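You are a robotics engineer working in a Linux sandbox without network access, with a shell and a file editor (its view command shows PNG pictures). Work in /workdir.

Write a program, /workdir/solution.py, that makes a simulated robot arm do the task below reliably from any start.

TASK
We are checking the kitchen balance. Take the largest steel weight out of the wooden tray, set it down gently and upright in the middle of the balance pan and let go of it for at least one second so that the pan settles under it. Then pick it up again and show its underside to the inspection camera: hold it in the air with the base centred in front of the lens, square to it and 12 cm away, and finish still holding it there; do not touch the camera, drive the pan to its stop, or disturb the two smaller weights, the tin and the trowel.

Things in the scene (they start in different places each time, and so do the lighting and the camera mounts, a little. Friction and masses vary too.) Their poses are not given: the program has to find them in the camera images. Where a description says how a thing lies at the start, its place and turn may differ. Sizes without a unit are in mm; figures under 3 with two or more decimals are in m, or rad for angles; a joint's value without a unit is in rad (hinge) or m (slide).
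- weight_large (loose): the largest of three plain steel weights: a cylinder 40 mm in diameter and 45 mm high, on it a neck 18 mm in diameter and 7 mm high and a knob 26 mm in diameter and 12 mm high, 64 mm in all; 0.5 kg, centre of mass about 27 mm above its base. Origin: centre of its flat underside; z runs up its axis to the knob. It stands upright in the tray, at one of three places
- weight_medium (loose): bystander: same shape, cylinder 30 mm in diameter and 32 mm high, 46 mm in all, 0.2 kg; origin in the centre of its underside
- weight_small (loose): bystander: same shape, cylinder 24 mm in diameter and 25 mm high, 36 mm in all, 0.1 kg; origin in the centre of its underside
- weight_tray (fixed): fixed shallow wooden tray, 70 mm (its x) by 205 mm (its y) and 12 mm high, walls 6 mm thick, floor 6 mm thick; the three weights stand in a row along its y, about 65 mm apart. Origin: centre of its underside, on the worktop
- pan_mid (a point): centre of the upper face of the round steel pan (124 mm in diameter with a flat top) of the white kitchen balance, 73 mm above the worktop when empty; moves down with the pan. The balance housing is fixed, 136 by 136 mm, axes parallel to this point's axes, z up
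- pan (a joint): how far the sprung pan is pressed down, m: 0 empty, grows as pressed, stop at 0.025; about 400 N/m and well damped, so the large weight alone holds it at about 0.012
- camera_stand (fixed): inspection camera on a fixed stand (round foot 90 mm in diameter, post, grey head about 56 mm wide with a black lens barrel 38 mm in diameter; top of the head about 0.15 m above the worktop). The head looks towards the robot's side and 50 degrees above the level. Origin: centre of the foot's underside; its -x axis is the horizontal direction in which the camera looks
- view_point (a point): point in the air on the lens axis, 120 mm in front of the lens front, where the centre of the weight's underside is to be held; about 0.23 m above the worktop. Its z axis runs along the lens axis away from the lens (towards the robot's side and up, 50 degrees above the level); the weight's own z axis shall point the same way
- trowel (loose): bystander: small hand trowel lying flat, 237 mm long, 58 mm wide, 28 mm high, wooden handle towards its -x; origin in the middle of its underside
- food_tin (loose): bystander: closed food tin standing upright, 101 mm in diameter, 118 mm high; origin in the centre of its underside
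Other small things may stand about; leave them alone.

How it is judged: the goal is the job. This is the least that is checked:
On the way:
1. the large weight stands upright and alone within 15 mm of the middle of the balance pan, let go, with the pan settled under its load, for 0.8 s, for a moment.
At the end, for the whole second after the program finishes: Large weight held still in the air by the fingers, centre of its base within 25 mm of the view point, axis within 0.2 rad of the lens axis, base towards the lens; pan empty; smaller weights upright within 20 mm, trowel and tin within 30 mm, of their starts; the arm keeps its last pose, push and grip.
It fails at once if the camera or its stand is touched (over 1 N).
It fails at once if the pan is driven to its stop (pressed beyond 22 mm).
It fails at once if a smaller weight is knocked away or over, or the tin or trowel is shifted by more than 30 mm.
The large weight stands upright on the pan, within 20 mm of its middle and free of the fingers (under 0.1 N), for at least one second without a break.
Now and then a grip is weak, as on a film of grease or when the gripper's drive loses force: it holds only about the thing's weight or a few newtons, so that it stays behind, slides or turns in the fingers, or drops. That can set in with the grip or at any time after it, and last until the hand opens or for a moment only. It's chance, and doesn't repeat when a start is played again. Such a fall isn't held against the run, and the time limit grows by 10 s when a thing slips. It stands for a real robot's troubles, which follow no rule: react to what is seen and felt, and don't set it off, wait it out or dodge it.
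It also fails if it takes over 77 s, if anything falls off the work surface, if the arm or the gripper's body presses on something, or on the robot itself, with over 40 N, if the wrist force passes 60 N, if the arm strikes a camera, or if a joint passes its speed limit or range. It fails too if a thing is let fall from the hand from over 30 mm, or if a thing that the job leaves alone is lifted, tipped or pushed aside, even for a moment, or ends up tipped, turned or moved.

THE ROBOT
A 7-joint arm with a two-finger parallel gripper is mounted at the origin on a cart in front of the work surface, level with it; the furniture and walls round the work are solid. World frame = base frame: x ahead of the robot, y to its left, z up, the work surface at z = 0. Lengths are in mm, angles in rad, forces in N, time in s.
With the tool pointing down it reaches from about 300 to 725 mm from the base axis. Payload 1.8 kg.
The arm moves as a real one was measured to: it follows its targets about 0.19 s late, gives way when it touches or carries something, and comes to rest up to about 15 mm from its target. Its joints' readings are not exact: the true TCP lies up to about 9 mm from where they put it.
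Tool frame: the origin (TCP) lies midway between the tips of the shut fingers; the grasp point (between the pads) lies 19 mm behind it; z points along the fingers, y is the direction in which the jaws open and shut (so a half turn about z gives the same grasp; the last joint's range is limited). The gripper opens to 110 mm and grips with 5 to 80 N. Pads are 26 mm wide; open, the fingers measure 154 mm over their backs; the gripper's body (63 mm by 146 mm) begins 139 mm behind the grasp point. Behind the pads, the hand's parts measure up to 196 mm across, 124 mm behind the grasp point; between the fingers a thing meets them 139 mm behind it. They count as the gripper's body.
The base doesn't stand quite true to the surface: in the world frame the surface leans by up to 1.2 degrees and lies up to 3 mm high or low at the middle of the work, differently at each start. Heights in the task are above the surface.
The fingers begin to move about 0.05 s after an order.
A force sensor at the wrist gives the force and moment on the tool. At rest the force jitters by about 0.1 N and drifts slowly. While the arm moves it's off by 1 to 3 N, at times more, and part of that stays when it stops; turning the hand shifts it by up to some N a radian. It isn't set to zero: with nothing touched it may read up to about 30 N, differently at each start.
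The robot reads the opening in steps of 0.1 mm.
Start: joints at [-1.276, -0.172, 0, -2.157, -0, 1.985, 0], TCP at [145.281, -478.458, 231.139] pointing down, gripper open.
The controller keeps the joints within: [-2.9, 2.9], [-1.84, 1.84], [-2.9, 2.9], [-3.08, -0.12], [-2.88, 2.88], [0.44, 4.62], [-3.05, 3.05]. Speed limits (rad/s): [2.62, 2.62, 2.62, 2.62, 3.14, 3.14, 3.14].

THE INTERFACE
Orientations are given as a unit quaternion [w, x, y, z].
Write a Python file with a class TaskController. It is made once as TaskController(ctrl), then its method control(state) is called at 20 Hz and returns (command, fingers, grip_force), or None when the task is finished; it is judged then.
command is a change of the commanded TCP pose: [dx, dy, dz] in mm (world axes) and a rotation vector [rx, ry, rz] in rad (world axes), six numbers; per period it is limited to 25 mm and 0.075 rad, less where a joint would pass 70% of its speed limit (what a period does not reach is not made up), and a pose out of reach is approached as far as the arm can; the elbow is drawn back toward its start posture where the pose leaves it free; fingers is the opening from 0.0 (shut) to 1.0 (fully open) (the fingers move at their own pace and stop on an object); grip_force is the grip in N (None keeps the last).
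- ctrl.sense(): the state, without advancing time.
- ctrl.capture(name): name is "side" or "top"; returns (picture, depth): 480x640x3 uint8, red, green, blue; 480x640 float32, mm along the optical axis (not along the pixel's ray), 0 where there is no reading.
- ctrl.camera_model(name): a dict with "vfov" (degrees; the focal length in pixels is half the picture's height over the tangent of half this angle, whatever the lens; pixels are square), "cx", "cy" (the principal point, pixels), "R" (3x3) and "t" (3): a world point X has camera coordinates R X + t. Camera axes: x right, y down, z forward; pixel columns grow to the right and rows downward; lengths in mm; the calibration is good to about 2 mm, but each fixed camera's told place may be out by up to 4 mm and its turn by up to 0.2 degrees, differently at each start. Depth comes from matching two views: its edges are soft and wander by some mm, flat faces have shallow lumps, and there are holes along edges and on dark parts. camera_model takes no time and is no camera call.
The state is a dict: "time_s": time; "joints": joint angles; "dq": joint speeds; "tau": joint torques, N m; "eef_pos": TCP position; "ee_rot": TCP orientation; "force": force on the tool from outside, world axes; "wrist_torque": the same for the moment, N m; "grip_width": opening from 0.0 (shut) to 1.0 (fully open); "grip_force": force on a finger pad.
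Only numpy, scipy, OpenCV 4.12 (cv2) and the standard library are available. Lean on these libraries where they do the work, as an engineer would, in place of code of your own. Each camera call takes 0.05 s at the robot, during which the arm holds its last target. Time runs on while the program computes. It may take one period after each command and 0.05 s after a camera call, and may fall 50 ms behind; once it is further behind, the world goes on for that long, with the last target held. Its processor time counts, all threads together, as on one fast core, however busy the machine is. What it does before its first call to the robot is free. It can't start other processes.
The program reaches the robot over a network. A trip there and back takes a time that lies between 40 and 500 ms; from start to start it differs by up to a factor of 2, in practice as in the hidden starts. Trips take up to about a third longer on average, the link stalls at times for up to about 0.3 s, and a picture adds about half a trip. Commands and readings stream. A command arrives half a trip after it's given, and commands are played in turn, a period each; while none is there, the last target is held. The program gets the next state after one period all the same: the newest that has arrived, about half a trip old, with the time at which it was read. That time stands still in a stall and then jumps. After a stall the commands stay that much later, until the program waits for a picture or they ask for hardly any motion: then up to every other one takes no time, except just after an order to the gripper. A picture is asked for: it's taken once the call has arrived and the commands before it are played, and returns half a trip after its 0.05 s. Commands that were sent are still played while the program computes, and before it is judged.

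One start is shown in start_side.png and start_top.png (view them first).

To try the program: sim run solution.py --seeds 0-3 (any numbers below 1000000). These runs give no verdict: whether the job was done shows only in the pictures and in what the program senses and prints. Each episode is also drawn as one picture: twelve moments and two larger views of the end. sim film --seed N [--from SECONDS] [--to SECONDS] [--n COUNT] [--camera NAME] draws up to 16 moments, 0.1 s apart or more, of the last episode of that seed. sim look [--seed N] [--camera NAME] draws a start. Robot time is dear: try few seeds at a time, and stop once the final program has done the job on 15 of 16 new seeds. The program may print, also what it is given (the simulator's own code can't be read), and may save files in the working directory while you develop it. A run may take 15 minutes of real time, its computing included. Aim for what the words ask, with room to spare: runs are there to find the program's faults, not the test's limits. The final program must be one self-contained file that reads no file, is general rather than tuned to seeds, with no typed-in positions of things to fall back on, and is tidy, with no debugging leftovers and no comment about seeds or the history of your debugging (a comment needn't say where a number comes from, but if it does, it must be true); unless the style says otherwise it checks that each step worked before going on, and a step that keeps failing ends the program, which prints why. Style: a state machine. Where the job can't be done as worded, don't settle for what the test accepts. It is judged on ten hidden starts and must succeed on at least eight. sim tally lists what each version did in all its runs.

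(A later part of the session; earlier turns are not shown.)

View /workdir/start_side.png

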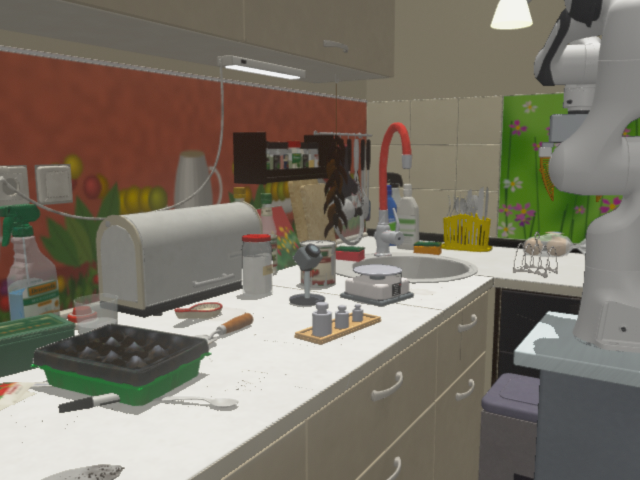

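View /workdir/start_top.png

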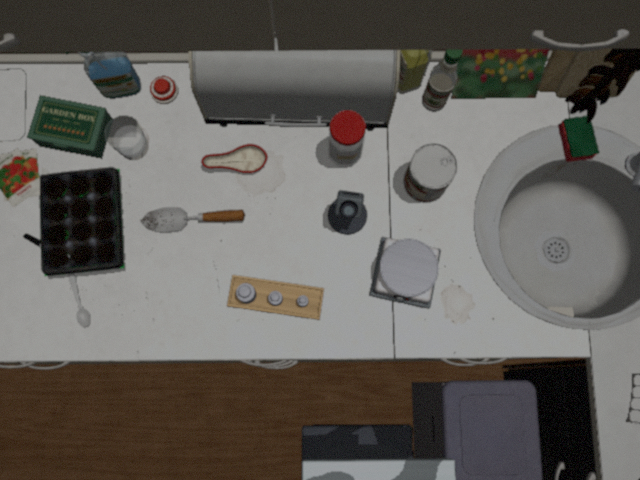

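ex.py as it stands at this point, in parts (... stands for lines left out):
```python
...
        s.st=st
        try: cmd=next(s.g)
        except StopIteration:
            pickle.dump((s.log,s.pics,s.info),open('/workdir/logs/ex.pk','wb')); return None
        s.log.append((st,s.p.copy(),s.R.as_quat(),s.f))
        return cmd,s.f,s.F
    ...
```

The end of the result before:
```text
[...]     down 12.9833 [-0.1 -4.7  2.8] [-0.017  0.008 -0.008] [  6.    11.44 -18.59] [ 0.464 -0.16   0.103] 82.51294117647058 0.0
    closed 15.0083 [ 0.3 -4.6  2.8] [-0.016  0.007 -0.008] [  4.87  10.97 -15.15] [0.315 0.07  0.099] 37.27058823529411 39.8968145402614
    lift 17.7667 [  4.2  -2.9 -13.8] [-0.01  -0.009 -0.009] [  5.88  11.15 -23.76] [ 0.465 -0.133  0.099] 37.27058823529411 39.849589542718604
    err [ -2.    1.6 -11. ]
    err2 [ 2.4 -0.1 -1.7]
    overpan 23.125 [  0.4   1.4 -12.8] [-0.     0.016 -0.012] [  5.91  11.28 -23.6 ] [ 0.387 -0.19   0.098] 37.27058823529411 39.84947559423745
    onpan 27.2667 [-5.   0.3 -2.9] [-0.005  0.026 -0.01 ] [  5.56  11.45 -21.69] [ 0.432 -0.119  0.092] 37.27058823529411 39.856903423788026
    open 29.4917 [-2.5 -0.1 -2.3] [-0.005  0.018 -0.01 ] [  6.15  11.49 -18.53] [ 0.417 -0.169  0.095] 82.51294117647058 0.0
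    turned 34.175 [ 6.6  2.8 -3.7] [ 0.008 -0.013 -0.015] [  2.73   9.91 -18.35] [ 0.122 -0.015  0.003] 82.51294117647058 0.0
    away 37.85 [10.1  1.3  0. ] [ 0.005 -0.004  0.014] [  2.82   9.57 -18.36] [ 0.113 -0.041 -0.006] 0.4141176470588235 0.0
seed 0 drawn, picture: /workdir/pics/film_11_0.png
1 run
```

```bash
cd /workdir; cat > t2.py <<'E'
from per import *
import pickle
log,pics,info=pickle.load(open('logs/ex.pk','rb'))
for nm,fn in(('side','m.png'),('top','m2.png')):
  O=[]
  for tag,st,d in pics[1:]:
    vw=View([d[nm][0]],d[nm][1]);X=st['eef_pos']
    u,v=vw.project(X+[0,0,40]);r=60 if nm=='side' else 150;s=450/(2*r)
    M=np.array([[s,0,225-s*u],[0,s,225-s*v]])
    im=cv2.warpAffine(vw.rgb[...,::-1].astype('u1'),M,(450,450),flags=cv2.INTER_CUBIC)
    R=Rotation.from_quat(np.roll(st['ee_rot'],-1));w=st['grip_width']*55
    for p in vw.project(X+R.apply([[a,b,c] for a in(-13,13) for b in(-w,w) for c in(0,-38)])): cv2.circle(im,tuple((M@np.r_[p,1]).round().astype(int)),2,(0,0,255),-1)
    cv2.putText(im,tag,(5,20),0,.7,(0,255,255),2);O.append(im)
  O+=[O[0]*0]*(12-len(O))
  cv2.imwrite(fn,np.vstack([np.hstack(O[i:i+4]) for i in(0,4,8)]))
for st,p,q,f in log[::3]:
    print(round(st['time_s'],2),p.round(1),(st['eef_pos']-p).round(1),st['force'].round(1),st['wrist_torque'].round(2),round(st['grip_width']*110,1),round(st['grip_force'],1),f)
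E
python3 t2.py
```

View /workdir/m.png

View /workdir/m2.png

View /workdir/pics/film_11_0.png

```text
0.0 [ 146.  -478.9  232. ] [-0.4 -0.1  0. ] [  5.8  11.2 -18.8] [ 0.36 -0.01  0.11] 109.9 0.0 0.75
0.72 [ 152.6 -477.8  231.8] [-7.1 -1.2  0.2] [  5.7  11.3 -18.7] [0.36 0.01 0.11] 109.9 0.0 0.75
0.9 [ 167.1 -475.1  231.4] [-21.4  -3.9   0.6] [  5.6  11.2 -18.6] [0.36 0.02 0.11] 87.2 0.0 0.75
1.03 [ 189.  -470.1  230.8] [-41.6  -8.3   1.2] [  5.3  11.3 -18.5] [0.35 0.07 0.11] 82.8 0.0 0.75
1.21 [ 217.9 -461.9  230. ] [-60.4 -13.2   2. ] [  5.3  11.4 -18.9] [0.34 0.08 0.11] 82.5 0.0 0.75
1.36 [ 252.9 -449.5  229. ] [-80.2 -20.4   2.6] [  4.9  11.9 -19.3] [0.36 0.06 0.11] 82.5 0.0 0.75
1.48 [ 293.  -431.6  227.8] [-102.5  -32.8    3.3] [  4.9  11.3 -18.5] [0.34 0.06 0.11] 82.5 0.0 0.75
1.65 [ 336.5 -407.1  226.6] [-113.2  -46.8    3.8] [  5.3  11.6 -18.2] [0.33 0.02 0.11] 82.5 0.0 0.75
1.77 [ 381.7 -375.4  225.1] [-127.8  -67.     4.4] [  5.   11.7 -18.9] [ 0.31 -0.    0.11] 82.5 0.0 0.75
1.95 [ 426.7 -335.9  223.6] [-124.7  -83.7    4.3] [  6.5  10.8 -19.1] [ 0.31 -0.04  0.1 ] 82.5 0.0 0.75
2.09 [ 469.2 -289.   222. ] [-125.4 -105.7    4.6] [  5.7  10.8 -18.9] [ 0.3  -0.06  0.1 ] 82.5 0.0 0.75
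2.24 [ 507.4 -235.3  220.4] [-117.9 -125.4    4.7] [  6.   10.1 -18.5] [ 0.3  -0.08  0.11] 82.5 0.0 0.75
2.41 [ 539.5 -176.2  218.8] [-100.1 -137.     4.5] [  6.7  10.7 -19. ] [ 0.29 -0.11  0.11] 82.5 0.0 0.75
2.55 [ 564.4 -113.6  217.2] [ -85.5 -151.5    4.6] [  6.1  10.7 -18.8] [ 0.29 -0.12  0.1 ] 82.5 0.0 0.75
2.71 [581.5 -49.6 215.6] [ -64.  -154.4    4.4] [  6.2  11.6 -19.5] [ 0.3  -0.16  0.09] 82.5 0.0 0.75
2.86 [591.   13.5 214.1] [ -44.4 -155.9    4.3] [  6.4  10.7 -18.4] [ 0.31 -0.14  0.1 ] 82.5 0.0 0.75
3.01 [593.6  73.5 212.7] [ -25.8 -152.9    4. ] [  5.3  10.  -18.4] [ 0.32 -0.17  0.1 ] 82.5 0.0 0.75
3.16 [590.7 128.5 211.5] [  -9.2 -144.6    3.6] [  6.   11.4 -19.4] [ 0.34 -0.16  0.1 ] 82.5 0.0 0.75
3.31 [583.9 176.9 210.4] [   4.1 -131.6    3. ] [  7.2  10.7 -19. ] [ 0.37 -0.16  0.1 ] 82.5 0.0 0.75
3.45 [575.  217.6 209.4] [  13.5 -117.8    2.5] [  6.   11.7 -18. ] [ 0.4  -0.14  0.09] 82.5 0.0 0.75
3.6 [565.9 249.7 208.7] [ 18.5 -97.6   1.8] [  5.6  11.9 -19.7] [ 0.4  -0.12  0.1 ] 82.5 0.0 0.75
3.73 [558.2 272.8 208.2] [ 19.9 -80.    1.2] [  6.1  11.8 -18.7] [ 0.42 -0.13  0.1 ] 82.5 0.0 0.75
3.91 [553.  286.8 207.8] [ 14.7 -49.    0.3] [  6.5  12.1 -19.2] [ 0.42 -0.11  0.1 ] 82.5 0.0 0.75
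4.06 [551.2 291.5 207.7] [  8.1 -24.8  -0.3] [  5.9  11.9 -18.1] [ 0.44 -0.08  0.09] 82.5 0.0 0.75
4.2 [551.2 291.5 207.7] [ 2.  -6.9 -0.9] [  6.   11.7 -18.3] [ 0.44 -0.08  0.1 ] 82.5 0.0 0.75
4.36 [551.2 291.5 207.7] [-1.   2.5 -1.4] [  5.6  11.9 -19.2] [ 0.43 -0.06  0.1 ] 82.5 0.0 0.75
4.51 [551.2 291.5 207.7] [-0.2  2.6 -1.7] [  5.9  11.3 -18.9] [ 0.37 -0.1   0.1 ] 82.5 0.0 0.75
4.66 [551.2 291.5 207.7] [ 1.9 -0.  -2. ] [  6.   11.  -18.7] [ 0.36 -0.1   0.11] 82.5 0.0 0.75
4.8 [551.2 291.5 207.7] [ 3.2 -1.6 -2.4] [  6.   11.3 -19. ] [ 0.37 -0.09  0.11] 82.5 0.0 0.75
4.96 [551.2 291.5 207.7] [ 4.  -2.2 -2.8] [  5.9  11.4 -18.8] [ 0.39 -0.08  0.11] 82.5 0.0 0.75
5.1 [551.2 291.5 207.1] [ 4.6 -2.6 -2.4] [  5.8  11.3 -19. ] [ 0.41 -0.08  0.11] 82.5 0.0 0.75
5.79 [551.2 291.5 197.2] [ 5.5 -2.8  7. ] [  6.   11.  -18.5] [ 0.43 -0.08  0.11] 82.5 0.0 0.75
5.94 [551.2 291.5 177.7] [ 5.6 -3.  26.4] [  6.   11.3 -18.8] [ 0.41 -0.08  0.11] 82.5 0.0 0.75
6.09 [551.2 291.5 152.7] [ 5.3 -3.4 49.7] [  6.3  11.5 -18.2] [ 0.44 -0.11  0.11] 82.5 0.0 0.75
6.23 [551.2 291.5 127.8] [ 2.6 -5.  65.3] [  5.4  10.9 -17.7] [ 0.42 -0.07  0.1 ] 82.5 0.0 0.75
6.38 [551.2 291.5 108.2] [ 2.  -4.6 64.2] [  5.9  11.1 -18.3] [ 0.46 -0.14  0.1 ] 82.5 0.0 0.75
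6.53 [551.2 291.5  98.4] [ 1.5 -3.8 48.8] [  5.6  10.6 -19. ] [ 0.45 -0.16  0.1 ] 82.5 0.0 0.75
6.69 [551.2 291.5  97.7] [ 0.4 -3.5 21.5] [  7.   11.3 -19.1] [ 0.45 -0.17  0.11] 82.5 0.0 0.75
6.83 [551.2 291.5  97.7] [-0.5 -3.7  5.1] [  6.1  11.1 -19.5] [ 0.45 -0.18  0.1 ] 82.5 0.0 0.75
6.99 [551.2 291.5  97.7] [-0.6 -4.3 -1.3] [  6.2  11.4 -19.2] [ 0.46 -0.17  0.08] 82.5 0.0 0.75
7.13 [551.2 291.5  97.7] [ 0.1 -4.5 -1.5] [  5.8  11.4 -18.6] [ 0.46 -0.18  0.1 ] 82.5 0.0 0.75
7.29 [551.2 291.5  97.7] [ 0.4 -4.7 -1.8] [  5.9  11.6 -19. ] [ 0.47 -0.17  0.1 ] 82.5 0.0 0.75
7.44 [551.2 291.5  97.7] [ 0.5 -4.8 -2. ] [  5.9  11.3 -18.9] [ 0.46 -0.17  0.1 ] 82.5 0.0 0.75
7.58 [551.2 291.5  97.7] [ 0.5 -4.8 -2.3] [  6.3  11.3 -18.8] [ 0.46 -0.18  0.11] 82.5 0.0 0.75
7.74 [550.9 293.9  98.9] [ 0.8 -7.2 -3.7] [  6.2  11.4 -18.8] [ 0.47 -0.17  0.1 ] 82.5 0.0 0.75
7.86 [550.7 296.3 100.1] [ 1.  -9.5 -5.1] [  6.2  11.3 -18.7] [ 0.47 -0.17  0.1 ] 82.5 0.0 0.75
8.03 [550.7 296.3 100.1] [ 0.7 -9.1 -5.3] [  6.3  11.1 -18.8] [ 0.45 -0.17  0.11] 82.5 0.0 0.75
8.19 [550.7 296.3 100.1] [-0.3 -6.7 -5.2] [  6.1  11.4 -18.6] [ 0.47 -0.16  0.11] 82.5 0.0 0.75
8.34 [550.7 296.3 100.1] [-0.7 -4.9 -4.8] [  5.8  11.3 -18.3] [ 0.47 -0.15  0.1 ] 82.5 0.0 0.75
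8.48 [550.7 296.3 100.1] [-0.5 -4.8 -4.7] [  6.   11.1 -18.6] [ 0.46 -0.17  0.11] 82.5 0.0 0.75
8.64 [550.7 296.3 100.1] [-0.3 -5.2 -4.8] [  5.9  11.  -18.8] [ 0.46 -0.17  0.1 ] 82.5 0.0 0.75
8.79 [550.7 296.3 100.1] [-0.3 -5.4 -4.8] [  6.1  11.1 -18.8] [ 0.45 -0.16  0.1 ] 82.5 0.0 0.75
8.93 [550.7 296.3  99.8] [-0.3 -5.3 -4.5] [  6.   11.1 -18.6] [ 0.46 -0.17  0.1 ] 82.5 0.0 0.75
9.62 [550.7 296.3  95. ] [-0.3 -5.3  0.4] [  6.1  11.2 -18.5] [ 0.47 -0.16  0.11] 82.5 0.0 0.75
9.76 [550.7 296.3  85.2] [-0.3 -5.3 10.2] [  6.   11.  -18.7] [ 0.47 -0.16  0.11] 82.5 0.0 0.75
9.93 [550.7 296.3  71.9] [-0.2 -5.4 23.4] [  5.8  11.2 -18.8] [ 0.46 -0.15  0.1 ] 82.5 0.0 0.75
10.08 [550.7 296.3  57.1] [ 0.7 -5.  36.5] [  6.2  11.6 -18.1] [ 0.46 -0.15  0.11] 82.5 0.0 0.75
10.22 [550.7 296.3  43.1] [ 1.  -4.7 42. ] [  5.5  11.6 -18. ] [ 0.47 -0.15  0.1 ] 82.5 0.0 0.75
10.37 [550.7 296.3  31.9] [ 0.5 -4.7 39. ] [  6.   10.8 -18.8] [ 0.45 -0.14  0.1 ] 82.5 0.0 0.75
10.53 [550.7 296.3  25.4] [-0.  -4.8 27.7] [  6.3  11.  -18.6] [ 0.46 -0.15  0.11] 82.5 0.0 0.75
10.68 [550.7 296.3  24.1] [-0.2 -4.8 16.2] [  6.2  11.  -18.5] [ 0.47 -0.16  0.1 ] 82.5 0.0 0.75
10.82 [550.7 296.3  24.1] [-0.2 -4.8  6.9] [  5.9  10.8 -19.1] [ 0.46 -0.16  0.1 ] 82.5 0.0 0.75
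10.98 [550.7 296.3  24.1] [-0.1 -4.8  1.6] [  6.3  11.2 -19.2] [ 0.47 -0.16  0.1 ] 82.5 0.0 0.75
11.13 [550.7 296.3  24.1] [-0.1 -4.8  1.1] [  6.2  11.  -19.1] [ 0.48 -0.16  0.11] 82.5 0.0 0.75
11.28 [550.7 296.3  24.1] [-0.  -4.7  1.1] [  5.8  11.2 -19. ] [ 0.47 -0.15  0.1 ] 82.5 0.0 0.75
11.43 [550.7 296.3  24.1] [-0.  -4.7  1.1] [  6.   11.5 -18.8] [ 0.47 -0.15  0.11] 82.5 0.0 0.75
11.58 [550.7 296.3  24.1] [-0.  -4.7  1.1] [  6.   11.1 -19. ] [ 0.46 -0.16  0.1 ] 82.5 0.0 0.75
11.71 [550.8 296.2  23.2] [-0.1 -4.7  1.9] [  5.9  11.3 -18.8] [ 0.47 -0.15  0.1 ] 82.5 0.0 0.75
11.88 [551.1 296.2  20.9] [-0.5 -4.6  4.3] [  5.9  11.1 -18.9] [ 0.46 -0.15  0.1 ] 82.5 0.0 0.75
12.02 [551.2 296.2  20.6] [-0.5 -4.6  4.5] [  6.1  11.2 -19. ] [ 0.46 -0.15  0.1 ] 82.5 0.0 0.75
12.18 [551.2 296.2  20.6] [-0.2 -4.6  4.4] [  6.1  11.1 -18.8] [ 0.47 -0.16  0.1 ] 82.5 0.0 0.75
12.31 [551.2 296.2  20.6] [-0.1 -4.7  3.7] [  5.9  11.3 -18.8] [ 0.47 -0.16  0.1 ] 82.5 0.0 0.75
12.48 [551.2 296.2  20.6] [-0.1 -4.8  2.9] [  6.   11.4 -18.6] [ 0.47 -0.15  0.1 ] 82.5 0.0 0.75
12.6 [551.2 296.2  20.6] [-0.1 -4.8  2.9] [  6.3  11.3 -18.6] [ 0.47 -0.14  0.11] 82.5 0.0 0.75
12.78 [551.2 296.2  20.6] [-0.1 -4.7  2.9] [  6.   11.4 -18.6] [ 0.47 -0.16  0.1 ] 82.5 0.0 0.75
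12.9 [551.2 296.2  20.6] [-0.1 -4.7  2.8] [  6.1  11.5 -18.6] [ 0.47 -0.17  0.11] 82.5 0.0 0.75
13.6 [551.2 296.2  20.6] [-0.1 -4.7  2.8] [  5.9  11.3 -18.7] [ 0.48 -0.15  0.1 ] 82.5 0.0 0
13.77 [551.2 296.2  20.6] [-0.1 -4.7  2.8] [  6.   11.4 -18.5] [ 0.46 -0.15  0.11] 65.5 0.0 0
13.91 [551.2 296.2  20.6] [ 0.3 -4.6  2.9] [  5.2  11.  -16. ] [0.34 0.   0.09] 37.3 39.9 0
14.05 [551.2 296.2  20.6] [ 0.3 -4.6  2.8] [  5.   11.1 -16.1] [0.34 0.03 0.09] 37.3 39.9 0
14.21 [551.2 296.2  20.6] [ 0.3 -4.6  2.8] [  5.2  11.  -15.7] [0.33 0.04 0.1 ] 37.3 39.9 0
14.37 [551.2 296.2  20.6] [ 0.3 -4.6  2.8] [  5.   11.  -15.7] [0.34 0.05 0.1 ] 37.3 39.9 0
14.5 [551.2 296.2  20.6] [ 0.3 -4.6  2.8] [  5.1  11.1 -15.7] [0.34 0.05 0.09] 37.3 39.9 0
14.67 [551.2 296.2  20.6] [ 0.3 -4.6  2.8] [  5.1  10.9 -15.4] [0.32 0.06 0.11] 37.3 39.9 0
14.8 [551.2 296.2  20.6] [ 0.3 -4.6  2.8] [  5.   10.9 -15.5] [0.33 0.07 0.1 ] 37.3 39.9 0
14.94 [551.2 296.2  20.6] [ 0.3 -4.6  2.8] [  5.   10.8 -15.3] [0.32 0.07 0.11] 37.3 39.9 0
15.67 [551.2 296.2  24.1] [ 0.3 -4.6 -0.6] [  5.   10.9 -15.2] [0.32 0.08 0.1 ] 37.3 39.9 0
15.82 [551.2 296.2  33.8] [  0.3  -4.6 -10.4] [  5.   10.9 -15.2] [0.31 0.08 0.1 ] 37.3 39.9 0
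15.97 [551.2 296.2  48.4] [  0.3  -4.6 -24.9] [  5.4  11.4 -17.4] [ 0.39 -0.08  0.09] 37.3 39.9 0
16.12 [551.2 296.2  65.6] [  0.4  -4.5 -41.9] [  6.3  11.5 -22.9] [ 0.52 -0.25  0.11] 37.3 39.9 0
16.27 [551.2 296.2  82.9] [  1.3  -3.9 -56.9] [  5.9  11.  -24.7] [ 0.46 -0.12  0.1 ] 37.3 39.8 0
16.4 [551.2 296.2  97.5] [  3.3  -2.9 -63.5] [  5.5  10.9 -24.6] [ 0.5  -0.18  0.1 ] 37.3 39.8 0
16.56 [551.2 296.2 107.2] [  4.4  -2.6 -54.9] [  5.7  11.  -24.2] [ 0.47 -0.15  0.11] 37.3 39.8 0
16.71 [551.2 296.2 110.6] [  5.1  -2.4 -39.3] [  6.1  11.9 -23.1] [ 0.47 -0.15  0.11] 37.3 39.9 0
16.88 [551.2 296.2 110.6] [  4.9  -2.5 -23.8] [  6.3  11.2 -22.9] [ 0.45 -0.12  0.1 ] 37.3 39.9 0
17.02 [551.2 296.2 110.6] [  4.6  -2.6 -15.7] [  5.9  11.3 -22.7] [ 0.46 -0.12  0.1 ] 37.3 39.9 0
17.17 [551.2 296.2 110.6] [  4.5  -2.7 -13.7] [  6.   11.3 -23.1] [ 0.46 -0.11  0.11] 37.3 39.8 0
17.32 [551.2 296.2 110.6] [  4.3  -2.9 -13.8] [  6.1  11.2 -23.6] [ 0.46 -0.11  0.11] 37.3 39.8 0
17.47 [551.2 296.2 110.6] [  4.2  -2.9 -13.8] [  6.1  11.  -23.6] [ 0.46 -0.12  0.1 ] 37.3 39.8 0
17.6 [551.2 296.2 110.6] [  4.2  -2.9 -13.8] [  6.   11.1 -23.8] [ 0.47 -0.13  0.1 ] 37.3 39.8 0
17.77 [551.2 295.8 110.6] [  4.2  -2.6 -13.8] [  5.9  11.1 -23.8] [ 0.47 -0.13  0.1 ] 37.3 39.8 0
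18.47 [551.5 290.6 110.6] [  3.8   2.7 -13.7] [  6.1  11.1 -23.9] [ 0.46 -0.13  0.11] 37.3 39.8 0
18.63 [552.1 279.3 110.4] [  3.3  13.9 -13.6] [  6.1  11.1 -23.9] [ 0.46 -0.12  0.11] 37.3 39.8 0
18.75 [552.5 262.5 110.2] [  2.9  30.6 -13.4] [  5.9  11.4 -23.8] [ 0.49 -0.11  0.11] 37.3 39.8 0
18.93 [552.4 240.9 109.9] [  4.7  48.9 -13.1] [  6.1  11.8 -23.6] [ 0.56 -0.09  0.11] 37.3 39.8 0
19.06 [551.1 215.4 109.6] [  8.8  67.1 -13.1] [  6.   11.9 -23.4] [ 0.62 -0.18  0.11] 37.3 39.8 0
19.23 [548.3 187.3 109.2] [ 13.2  76.7 -13.8] [  5.4  12.5 -23.4] [ 0.63 -0.18  0.09] 37.3 39.8 0
19.38 [543.8 157.7 108.7] [ 17.2  82.7 -13.7] [  6.1  11.7 -24.1] [ 0.6  -0.23  0.11] 37.3 39.8 0
19.53 [537.5 127.9 108.3] [ 21.   84.5 -12.9] [  6.   11.5 -23.8] [ 0.58 -0.29  0.11] 37.3 39.8 0
19.66 [529.6  99.1 107.9] [ 25.6  88.6 -12. ] [  5.8  12.1 -23.8] [ 0.56 -0.26  0.09] 37.3 39.8 0
19.83 [520.5  72.3 107.4] [ 29.4  80.  -11.6] [  5.8  11.2 -24.3] [ 0.56 -0.32  0.11] 37.3 39.8 0
19.96 [510.9  48.4 107.1] [ 33.5  78.6 -11.6] [  6.3  11.1 -23.2] [ 0.52 -0.32  0.1 ] 37.3 39.8 0
20.12 [501.6  28.1 106.7] [ 33.5  66.6 -11.8] [  6.4  10.6 -23.5] [ 0.48 -0.33  0.1 ] 37.3 39.8 0
20.25 [493.1  11.6 106.4] [ 33.8  60.8 -11.8] [  6.   11.  -23.8] [ 0.45 -0.31  0.1 ] 37.3 39.8 0
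20.41 [486.2  -0.6 106.2] [ 29.5  48.1 -11.8] [  6.   11.5 -23.7] [ 0.42 -0.3   0.1 ] 37.3 39.8 0
20.58 [481.5  -8.6 106. ] [ 22.   33.5 -11.8] [  6.4  11.  -23.6] [ 0.39 -0.3   0.09] 37.3 39.8 0
20.73 [479.2 -12.2 106. ] [ 14.8  22.3 -11.7] [  5.4  11.2 -24.1] [ 0.36 -0.27  0.1 ] 37.3 39.8 0
20.87 [479.1 -12.4 106. ] [  7.9  12.8 -11.7] [  6.   11.  -23.8] [ 0.33 -0.27  0.1 ] 37.3 39.8 0
21.03 [479.1 -12.4 106. ] [  1.6   5.1 -11.5] [  5.8  11.2 -23.7] [ 0.32 -0.26  0.1 ] 37.3 39.8 0
21.16 [479.1 -12.4 106. ] [ -1.1   2.1 -11.4] [  6.   11.  -23.6] [ 0.33 -0.26  0.1 ] 37.3 39.8 0
21.32 [479.1 -12.4 106. ] [ -2.2   1.  -11.1] [  6.1  11.3 -23.6] [ 0.36 -0.28  0.09] 37.3 39.8 0
21.47 [479.1 -12.4 106. ] [ -2.1   1.3 -11.1] [  6.   11.5 -23.7] [ 0.39 -0.3   0.1 ] 37.3 39.8 0
21.62 [479.1 -12.4 106. ] [ -2.    1.7 -11.1] [  6.1  11.6 -23.7] [ 0.39 -0.3   0.09] 37.3 39.8 0
21.77 [479.1 -12.4 106. ] [ -2.    1.6 -11. ] [  6.2  11.6 -23.7] [ 0.39 -0.3   0.09] 37.3 39.8 0
21.93 [480.1 -13.2 111.5] [ -3.1   2.2 -16.5] [  6.2  11.6 -23.4] [ 0.39 -0.29  0.09] 37.3 39.8 0
22.07 [481.1 -14.  117. ] [ -4.    2.9 -22. ] [  6.1  11.5 -23.7] [ 0.39 -0.3   0.09] 37.3 39.8 0
22.15 [481.1 -14.  117. ] [ -4.1   2.8 -22. ] [  5.9  11.7 -23.7] [ 0.39 -0.3   0.09] 37.3 39.8 0
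22.37 [481.1 -14.  117. ] [ -3.    2.4 -20. ] [  6.1  12.2 -23.9] [ 0.4  -0.27  0.09] 37.3 39.8 0
22.51 [481.1 -14.  117. ] [ -1.    1.8 -15.8] [  6.   11.5 -23.2] [ 0.38 -0.24  0.09] 37.3 39.8 0
22.68 [481.1 -14.  117. ] [  0.3   1.4 -13. ] [  6.1  11.2 -23.5] [ 0.38 -0.21  0.09] 37.3 39.8 0
22.82 [481.1 -14.  117. ] [  0.4   1.5 -12.8] [  6.3  11.7 -23.9] [ 0.37 -0.24  0.1 ] 37.3 39.8 0
22.98 [481.1 -14.  117. ] [  0.4   1.5 -12.8] [  6.1  11.4 -23.8] [ 0.38 -0.21  0.1 ] 37.3 39.8 0
23.12 [481.1 -14.  117. ] [  0.4   1.4 -12.7] [  5.9  11.3 -23.6] [ 0.39 -0.19  0.1 ] 37.3 39.8 0
23.93 [481.1 -14.  116.5] [  0.4   1.1 -12.3] [  6.1  11.3 -23.8] [ 0.39 -0.2   0.09] 37.3 39.8 0
24.06 [481.1 -14.  115.5] [  0.4   1.1 -11.3] [  6.   11.3 -23.8] [ 0.38 -0.2   0.1 ] 37.3 39.8 0
24.06 [481.1 -14.  114. ] [ 0.4  1.1 -9.8] [  6.   11.3 -23.8] [ 0.38 -0.2   0.1 ] 37.3 39.8 0
24.38 [481.1 -14.  112.1] [ 0.4  1.  -7.8] [  6.   11.3 -23.8] [ 0.4  -0.19  0.09] 37.3 39.8 0
24.5 [481.1 -14.  109.8] [ 0.4  1.  -5.5] [  6.1  11.2 -23.8] [ 0.39 -0.2   0.09] 37.3 39.8 0
24.67 [481.1 -14.  107.2] [ 0.4  0.9 -2.9] [  6.   11.4 -23.8] [ 0.39 -0.2   0.09] 37.3 39.8 0
24.82 [481.1 -14.  104.4] [ 0.3  0.9 -0.2] [  6.1  11.4 -23.8] [ 0.39 -0.22  0.1 ] 37.3 39.8 0
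24.97 [481.1 -14.  101.5] [-0.5  0.8  2.1] [  6.   11.5 -23.5] [ 0.39 -0.23  0.1 ] 37.3 39.8 0
25.12 [481.1 -14.   98.6] [-2.2  0.8  3.7] [  6.   11.2 -23.6] [ 0.39 -0.24  0.1 ] 37.3 39.8 0
25.27 [481.1 -14.   95.8] [-4.2  0.8  4.9] [  6.1  11.  -23.7] [ 0.4  -0.25  0.09] 37.3 39.8 0
25.42 [481.1 -14.   93.2] [-5.5  0.7  5.4] [  6.2  11.6 -23.4] [ 0.4  -0.25  0.09] 37.3 39.8 0
25.57 [481.1 -14.   90.9] [-5.6  0.6  4.8] [  6.2  11.3 -23.5] [ 0.4  -0.26  0.08] 37.3 39.8 0
25.73 [481.1 -14.   89. ] [-5.7  0.5  3.4] [  5.7  11.5 -23.1] [ 0.41 -0.26  0.09] 37.3 39.8 0
25.78 [481.1 -14.   87.5] [-5.7  0.5  3.9] [  6.1  11.7 -23.3] [ 0.4  -0.27  0.09] 37.3 39.8 0
26.02 [481.1 -14.   86.5] [-5.6  0.4  0.6] [  5.9  11.5 -23.3] [ 0.41 -0.27  0.09] 37.3 39.8 0
26.15 [481.1 -14.   86. ] [-5.5  0.3 -0.4] [  5.9  11.1 -22.6] [ 0.41 -0.19  0.1 ] 37.3 39.9 0
26.31 [481.1 -14.   86. ] [-5.2  0.3 -1.3] [  5.9  11.2 -22.5] [ 0.41 -0.17  0.09] 37.3 39.9 0
26.47 [481.1 -14.   86. ] [-5.1  0.3 -2.1] [  5.9  11.3 -22. ] [ 0.42 -0.14  0.09] 37.3 39.9 0
26.63 [481.1 -14.   86. ] [-5.   0.3 -2.7] [  5.6  11.5 -22. ] [ 0.43 -0.14  0.09] 37.3 39.9 0
26.78 [481.1 -14.   86. ] [-5.   0.3 -2.9] [  5.8  11.1 -21.8] [ 0.42 -0.13  0.08] 37.3 39.9 0
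26.92 [481.1 -14.   86. ] [-5.   0.3 -2.9] [  5.6  11.3 -21.9] [ 0.42 -0.13  0.09] 37.3 39.9 0
26.92 [481.1 -14.   86. ] [-5.   0.3 -2.9] [  5.6  11.3 -21.9] [ 0.42 -0.13  0.09] 37.3 39.9 0
27.22 [481.1 -14.   86. ] [-5.   0.3 -2.9] [  5.6  11.3 -21.9] [ 0.43 -0.13  0.09] 37.3 39.9 0
28.09 [481.1 -14.   86. ] [-4.9  0.3 -2.9] [  5.6  11.4 -22. ] [ 0.44 -0.14  0.09] 37.3 39.9 0.75
28.23 [481.1 -14.   86. ] [-4.5  0.3 -2.8] [  5.8  11.2 -18.6] [ 0.41 -0.17  0.1 ] 48.9 0.0 0.75
28.39 [481.1 -14.   86. ] [-2.7 -0.  -2.4] [  6.1  11.3 -18.7] [ 0.4  -0.18  0.1 ] 80.9 0.0 0.75
28.42 [481.1 -14.   86. ] [-2.6 -0.  -2.4] [  5.9  11.4 -18.3] [ 0.4  -0.18  0.1 ] 81.5 0.0 0.75
28.69 [481.1 -14.   86. ] [-2.5 -0.1 -2.3] [  6.1  11.3 -18.6] [ 0.41 -0.17  0.1 ] 82.5 0.0 0.75
28.84 [481.1 -14.   86. ] [-2.5 -0.1 -2.3] [  6.2  11.6 -18.6] [ 0.42 -0.18  0.09] 82.5 0.0 0.75
28.98 [481.1 -14.   86. ] [-2.5 -0.1 -2.3] [  6.1  11.5 -18.7] [ 0.39 -0.17  0.1 ] 82.5 0.0 0.75
29.14 [481.1 -14.   86. ] [-2.5 -0.1 -2.3] [  6.3  11.3 -18.6] [ 0.41 -0.17  0.1 ] 82.5 0.0 0.75
29.29 [481.1 -14.   86. ] [-2.5 -0.1 -2.3] [  6.3  11.1 -18.8] [ 0.4  -0.17  0.1 ] 82.5 0.0 0.75
29.44 [481.1 -14.   86. ] [-2.5 -0.1 -2.3] [  6.1  11.4 -18.8] [ 0.41 -0.17  0.1 ] 82.5 0.0 0.75
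30.08 [481.1 -14.   91. ] [-2.5 -0.2 -7.3] [  6.2  11.3 -18.8] [ 0.41 -0.17  0.1 ] 82.5 0.0 0.75
30.15 [481.1 -14.  105. ] [ -2.5  -0.2 -21.4] [  6.1  11.2 -18.6] [ 0.41 -0.18  0.1 ] 82.5 0.0 0.75
30.39 [481.1 -14.  126.1] [ -2.5  -0.2 -42.4] [  6.1  11.2 -18.7] [ 0.4  -0.17  0.1 ] 82.5 0.0 0.75
30.55 [481.1 -14.  151. ] [ -2.2  -0.2 -67. ] [  6.   10.9 -19.1] [ 0.41 -0.13  0.1 ] 82.5 0.0 0.75
30.69 [481.1 -14.  175.9] [  1.4  -0.2 -87.3] [  5.7  11.4 -19.3] [ 0.4  -0.14  0.1 ] 82.5 0.0 0.75
30.85 [481.1 -14.  197. ] [  5.1  -0.2 -93.5] [  6.2  11.8 -19.6] [ 0.41 -0.12  0.11] 82.5 0.0 0.75
31.0 [481.1 -14.  211.1] [  6.1  -0.2 -83.9] [  6.   11.5 -18.7] [ 0.39 -0.11  0.11] 82.5 0.0 0.75
31.14 [481.1 -14.  216. ] [  6.6  -0.1 -62.6] [  5.8  11.4 -18.2] [ 0.39 -0.11  0.1 ] 82.5 0.0 0.75
31.27 [481.1 -14.  216. ] [  6.5  -0.1 -39.3] [  6.1  12.1 -18.8] [ 0.39 -0.09  0.1 ] 82.5 0.0 0.75
31.43 [481.1 -14.  216. ] [  6.4  -0.  -17.6] [  5.9  10.7 -17.6] [ 0.39 -0.07  0.12] 82.5 0.0 0.75
31.59 [481.1 -14.  216. ] [ 6.7 -0.  -5.5] [  5.9  11.3 -17.9] [ 0.39 -0.06  0.11] 82.5 0.0 0.75
31.73 [481.1 -14.  216. ] [ 7.   0.  -3.3] [  6.2  11.6 -18.4] [ 0.38 -0.05  0.1 ] 82.5 0.0 0.75
31.82 [481.1 -14.  216. ] [ 6.7  0.  -3.3] [  6.4  11.5 -18.5] [ 0.4  -0.06  0.1 ] 82.5 0.0 0.75
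32.04 [481.1 -14.  216. ] [ 6.6  0.  -3.4] [  5.9  11.9 -18.8] [ 0.39 -0.05  0.11] 82.5 0.0 0.75
32.2 [481.1 -14.  216. ] [ 6.6  0.  -3.4] [  5.5  11.5 -18.8] [ 0.36 -0.04  0.1 ] 82.5 0.0 0.75
32.35 [481.1 -14.  216. ] [ 6.6 -0.1 -3.4] [  4.8  11.4 -19. ] [ 0.35 -0.03  0.09] 82.5 0.0 0.75
32.49 [481.1 -14.  216. ] [ 6.6 -0.2 -3.4] [  5.   12.2 -18.3] [ 0.32 -0.    0.07] 82.5 0.0 0.75
32.63 [481.1 -14.  216. ] [ 6.6  0.2 -3.4] [  4.7  10.9 -18.5] [ 0.29 -0.    0.06] 82.5 0.0 0.75
32.79 [481.1 -14.  216. ] [ 6.6  0.9 -3.5] [  3.6  10.8 -18. ] [0.24 0.01 0.05] 82.5 0.0 0.75
32.95 [481.1 -14.  216. ] [ 6.6  1.6 -3.5] [  3.8  10.8 -18.9] [0.21 0.   0.04] 82.5 0.0 0.75
33.1 [481.1 -14.  216. ] [ 6.6  2.1 -3.6] [  3.2  11.1 -18.3] [0.19 0.01 0.02] 82.5 0.0 0.75
33.23 [481.1 -14.  216. ] [ 6.6  2.4 -3.6] [  3.8  10.5 -18.9] [0.17 0.   0.01] 82.5 0.0 0.75
33.38 [481.1 -14.  216. ] [ 6.6  2.7 -3.6] [  2.7  10.3 -18.6] [ 0.15 -0.01  0.02] 82.5 0.0 0.75
33.54 [481.1 -14.  216. ] [ 6.6  2.8 -3.6] [  2.6   9.9 -18.6] [ 0.13 -0.01  0.01] 82.5 0.0 0.75
33.7 [481.1 -14.  216. ] [ 6.6  2.8 -3.6] [  3.   10.  -18.5] [ 0.13 -0.01  0.01] 82.5 0.0 0.75
33.84 [481.1 -14.  216. ] [ 6.6  2.8 -3.6] [  2.9   9.8 -18.8] [ 0.13 -0.01  0.01] 82.5 0.0 0.75
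33.99 [481.1 -14.  216. ] [ 6.6  2.8 -3.6] [  2.9   9.8 -18.7] [ 0.13 -0.02  0.  ] 82.5 0.0 0.75
34.13 [481.1 -14.  216. ] [ 6.6  2.8 -3.6] [  2.7   9.8 -18.7] [ 0.12 -0.01 -0.  ] 82.5 0.0 0.75
34.96 [479.  -13.8 216.5] [ 8.7  3.4 -4.1] [  2.9   9.7 -18.5] [ 0.13 -0.01 -0.01] 82.5 0.0 0
35.1 [472.9 -13.  217.9] [14.8  2.6 -5.5] [  2.9  10.  -18.4] [ 0.13 -0.02 -0.  ] 70.9 0.0 0
35.26 [463.  -11.9 220.1] [24.7  1.4 -7.7] [  2.8   9.7 -18.4] [ 0.13 -0.01 -0.01] 11.9 0.0 0
35.4 [450.  -10.4 223. ] [ 36.5   0.2 -10.5] [  2.9   9.8 -18.9] [ 0.12 -0.05 -0.  ] 0.6 0.0 0
35.57 [434.5  -8.7 226.5] [ 47.2  -0.7 -11.5] [  3.5   9.4 -18.5] [ 0.12 -0.09 -0.  ] 0.4 0.0 0
35.71 [417.4  -7.  230.3] [ 55.5  -1.2 -12.4] [  3.   10.  -18.8] [ 0.13 -0.08 -0.01] 0.4 0.0 0
35.86 [399.7  -5.4 234.3] [ 59.6  -1.2 -12.7] [  2.8  10.3 -18.7] [ 0.12 -0.08 -0.01] 0.4 0.0 0
36.01 [382.3  -3.8 238.3] [ 60.6  -0.9 -12.3] [  3.    9.9 -18.3] [ 0.12 -0.08 -0.01] 0.4 0.0 0
36.14 [366.1  -2.5 241.9] [ 60.9  -0.7 -11.9] [  2.2  10.1 -18.7] [ 0.13 -0.07 -0.01] 0.4 0.0 0
36.31 [352.2  -1.5 245. ] [54.5 -0.  -9.9] [  2.6   9.5 -18.5] [ 0.13 -0.06 -0.01] 0.4 0.0 0
36.47 [341.1  -0.7 247.5] [47.   0.5 -7.9] [  2.7   9.9 -18.6] [ 0.13 -0.06 -0.01] 0.4 0.0 0
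36.61 [ 3.337e+02 -2.000e-01  2.492e+02] [39.3  0.9 -5.9] [  2.7  10.1 -19. ] [ 0.11 -0.04 -0.01] 0.4 0.0 0
36.73 [330.2  -0.  249.9] [31.4  1.2 -4. ] [  2.4  10.1 -18.8] [ 0.13 -0.03 -0.01] 0.4 0.0 0
36.92 [330.   0. 250.] [19.   1.6 -1.1] [  2.9  10.2 -18.7] [ 0.12 -0.03 -0.02] 0.4 0.0 0
37.07 [330.   0. 250.] [13.1  1.8  0.2] [  2.6   9.7 -18.6] [ 0.12 -0.02 -0.02] 0.4 0.0 0
37.21 [330.   0. 250.] [10.9  1.8  0.5] [  2.8   9.6 -18.6] [ 0.12 -0.03 -0.01] 0.4 0.0 0
37.35 [330.   0. 250.] [10.3  1.6  0.2] [  2.7   9.8 -18.5] [ 0.11 -0.04 -0.01] 0.4 0.0 0
37.52 [330.   0. 250.] [10.1  1.5 -0. ] [  2.9   9.6 -18.5] [ 0.12 -0.04 -0.01] 0.4 0.0 0
37.65 [330.   0. 250.] [10.1  1.4  0. ] [  2.9   9.6 -18.2] [ 0.12 -0.05 -0.01] 0.4 0.0 0
37.79 [330.   0. 250.] [10.1  1.3 -0. ] [  2.8   9.7 -18.3] [ 0.11 -0.04 -0.  ] 0.4 0.0 0
```

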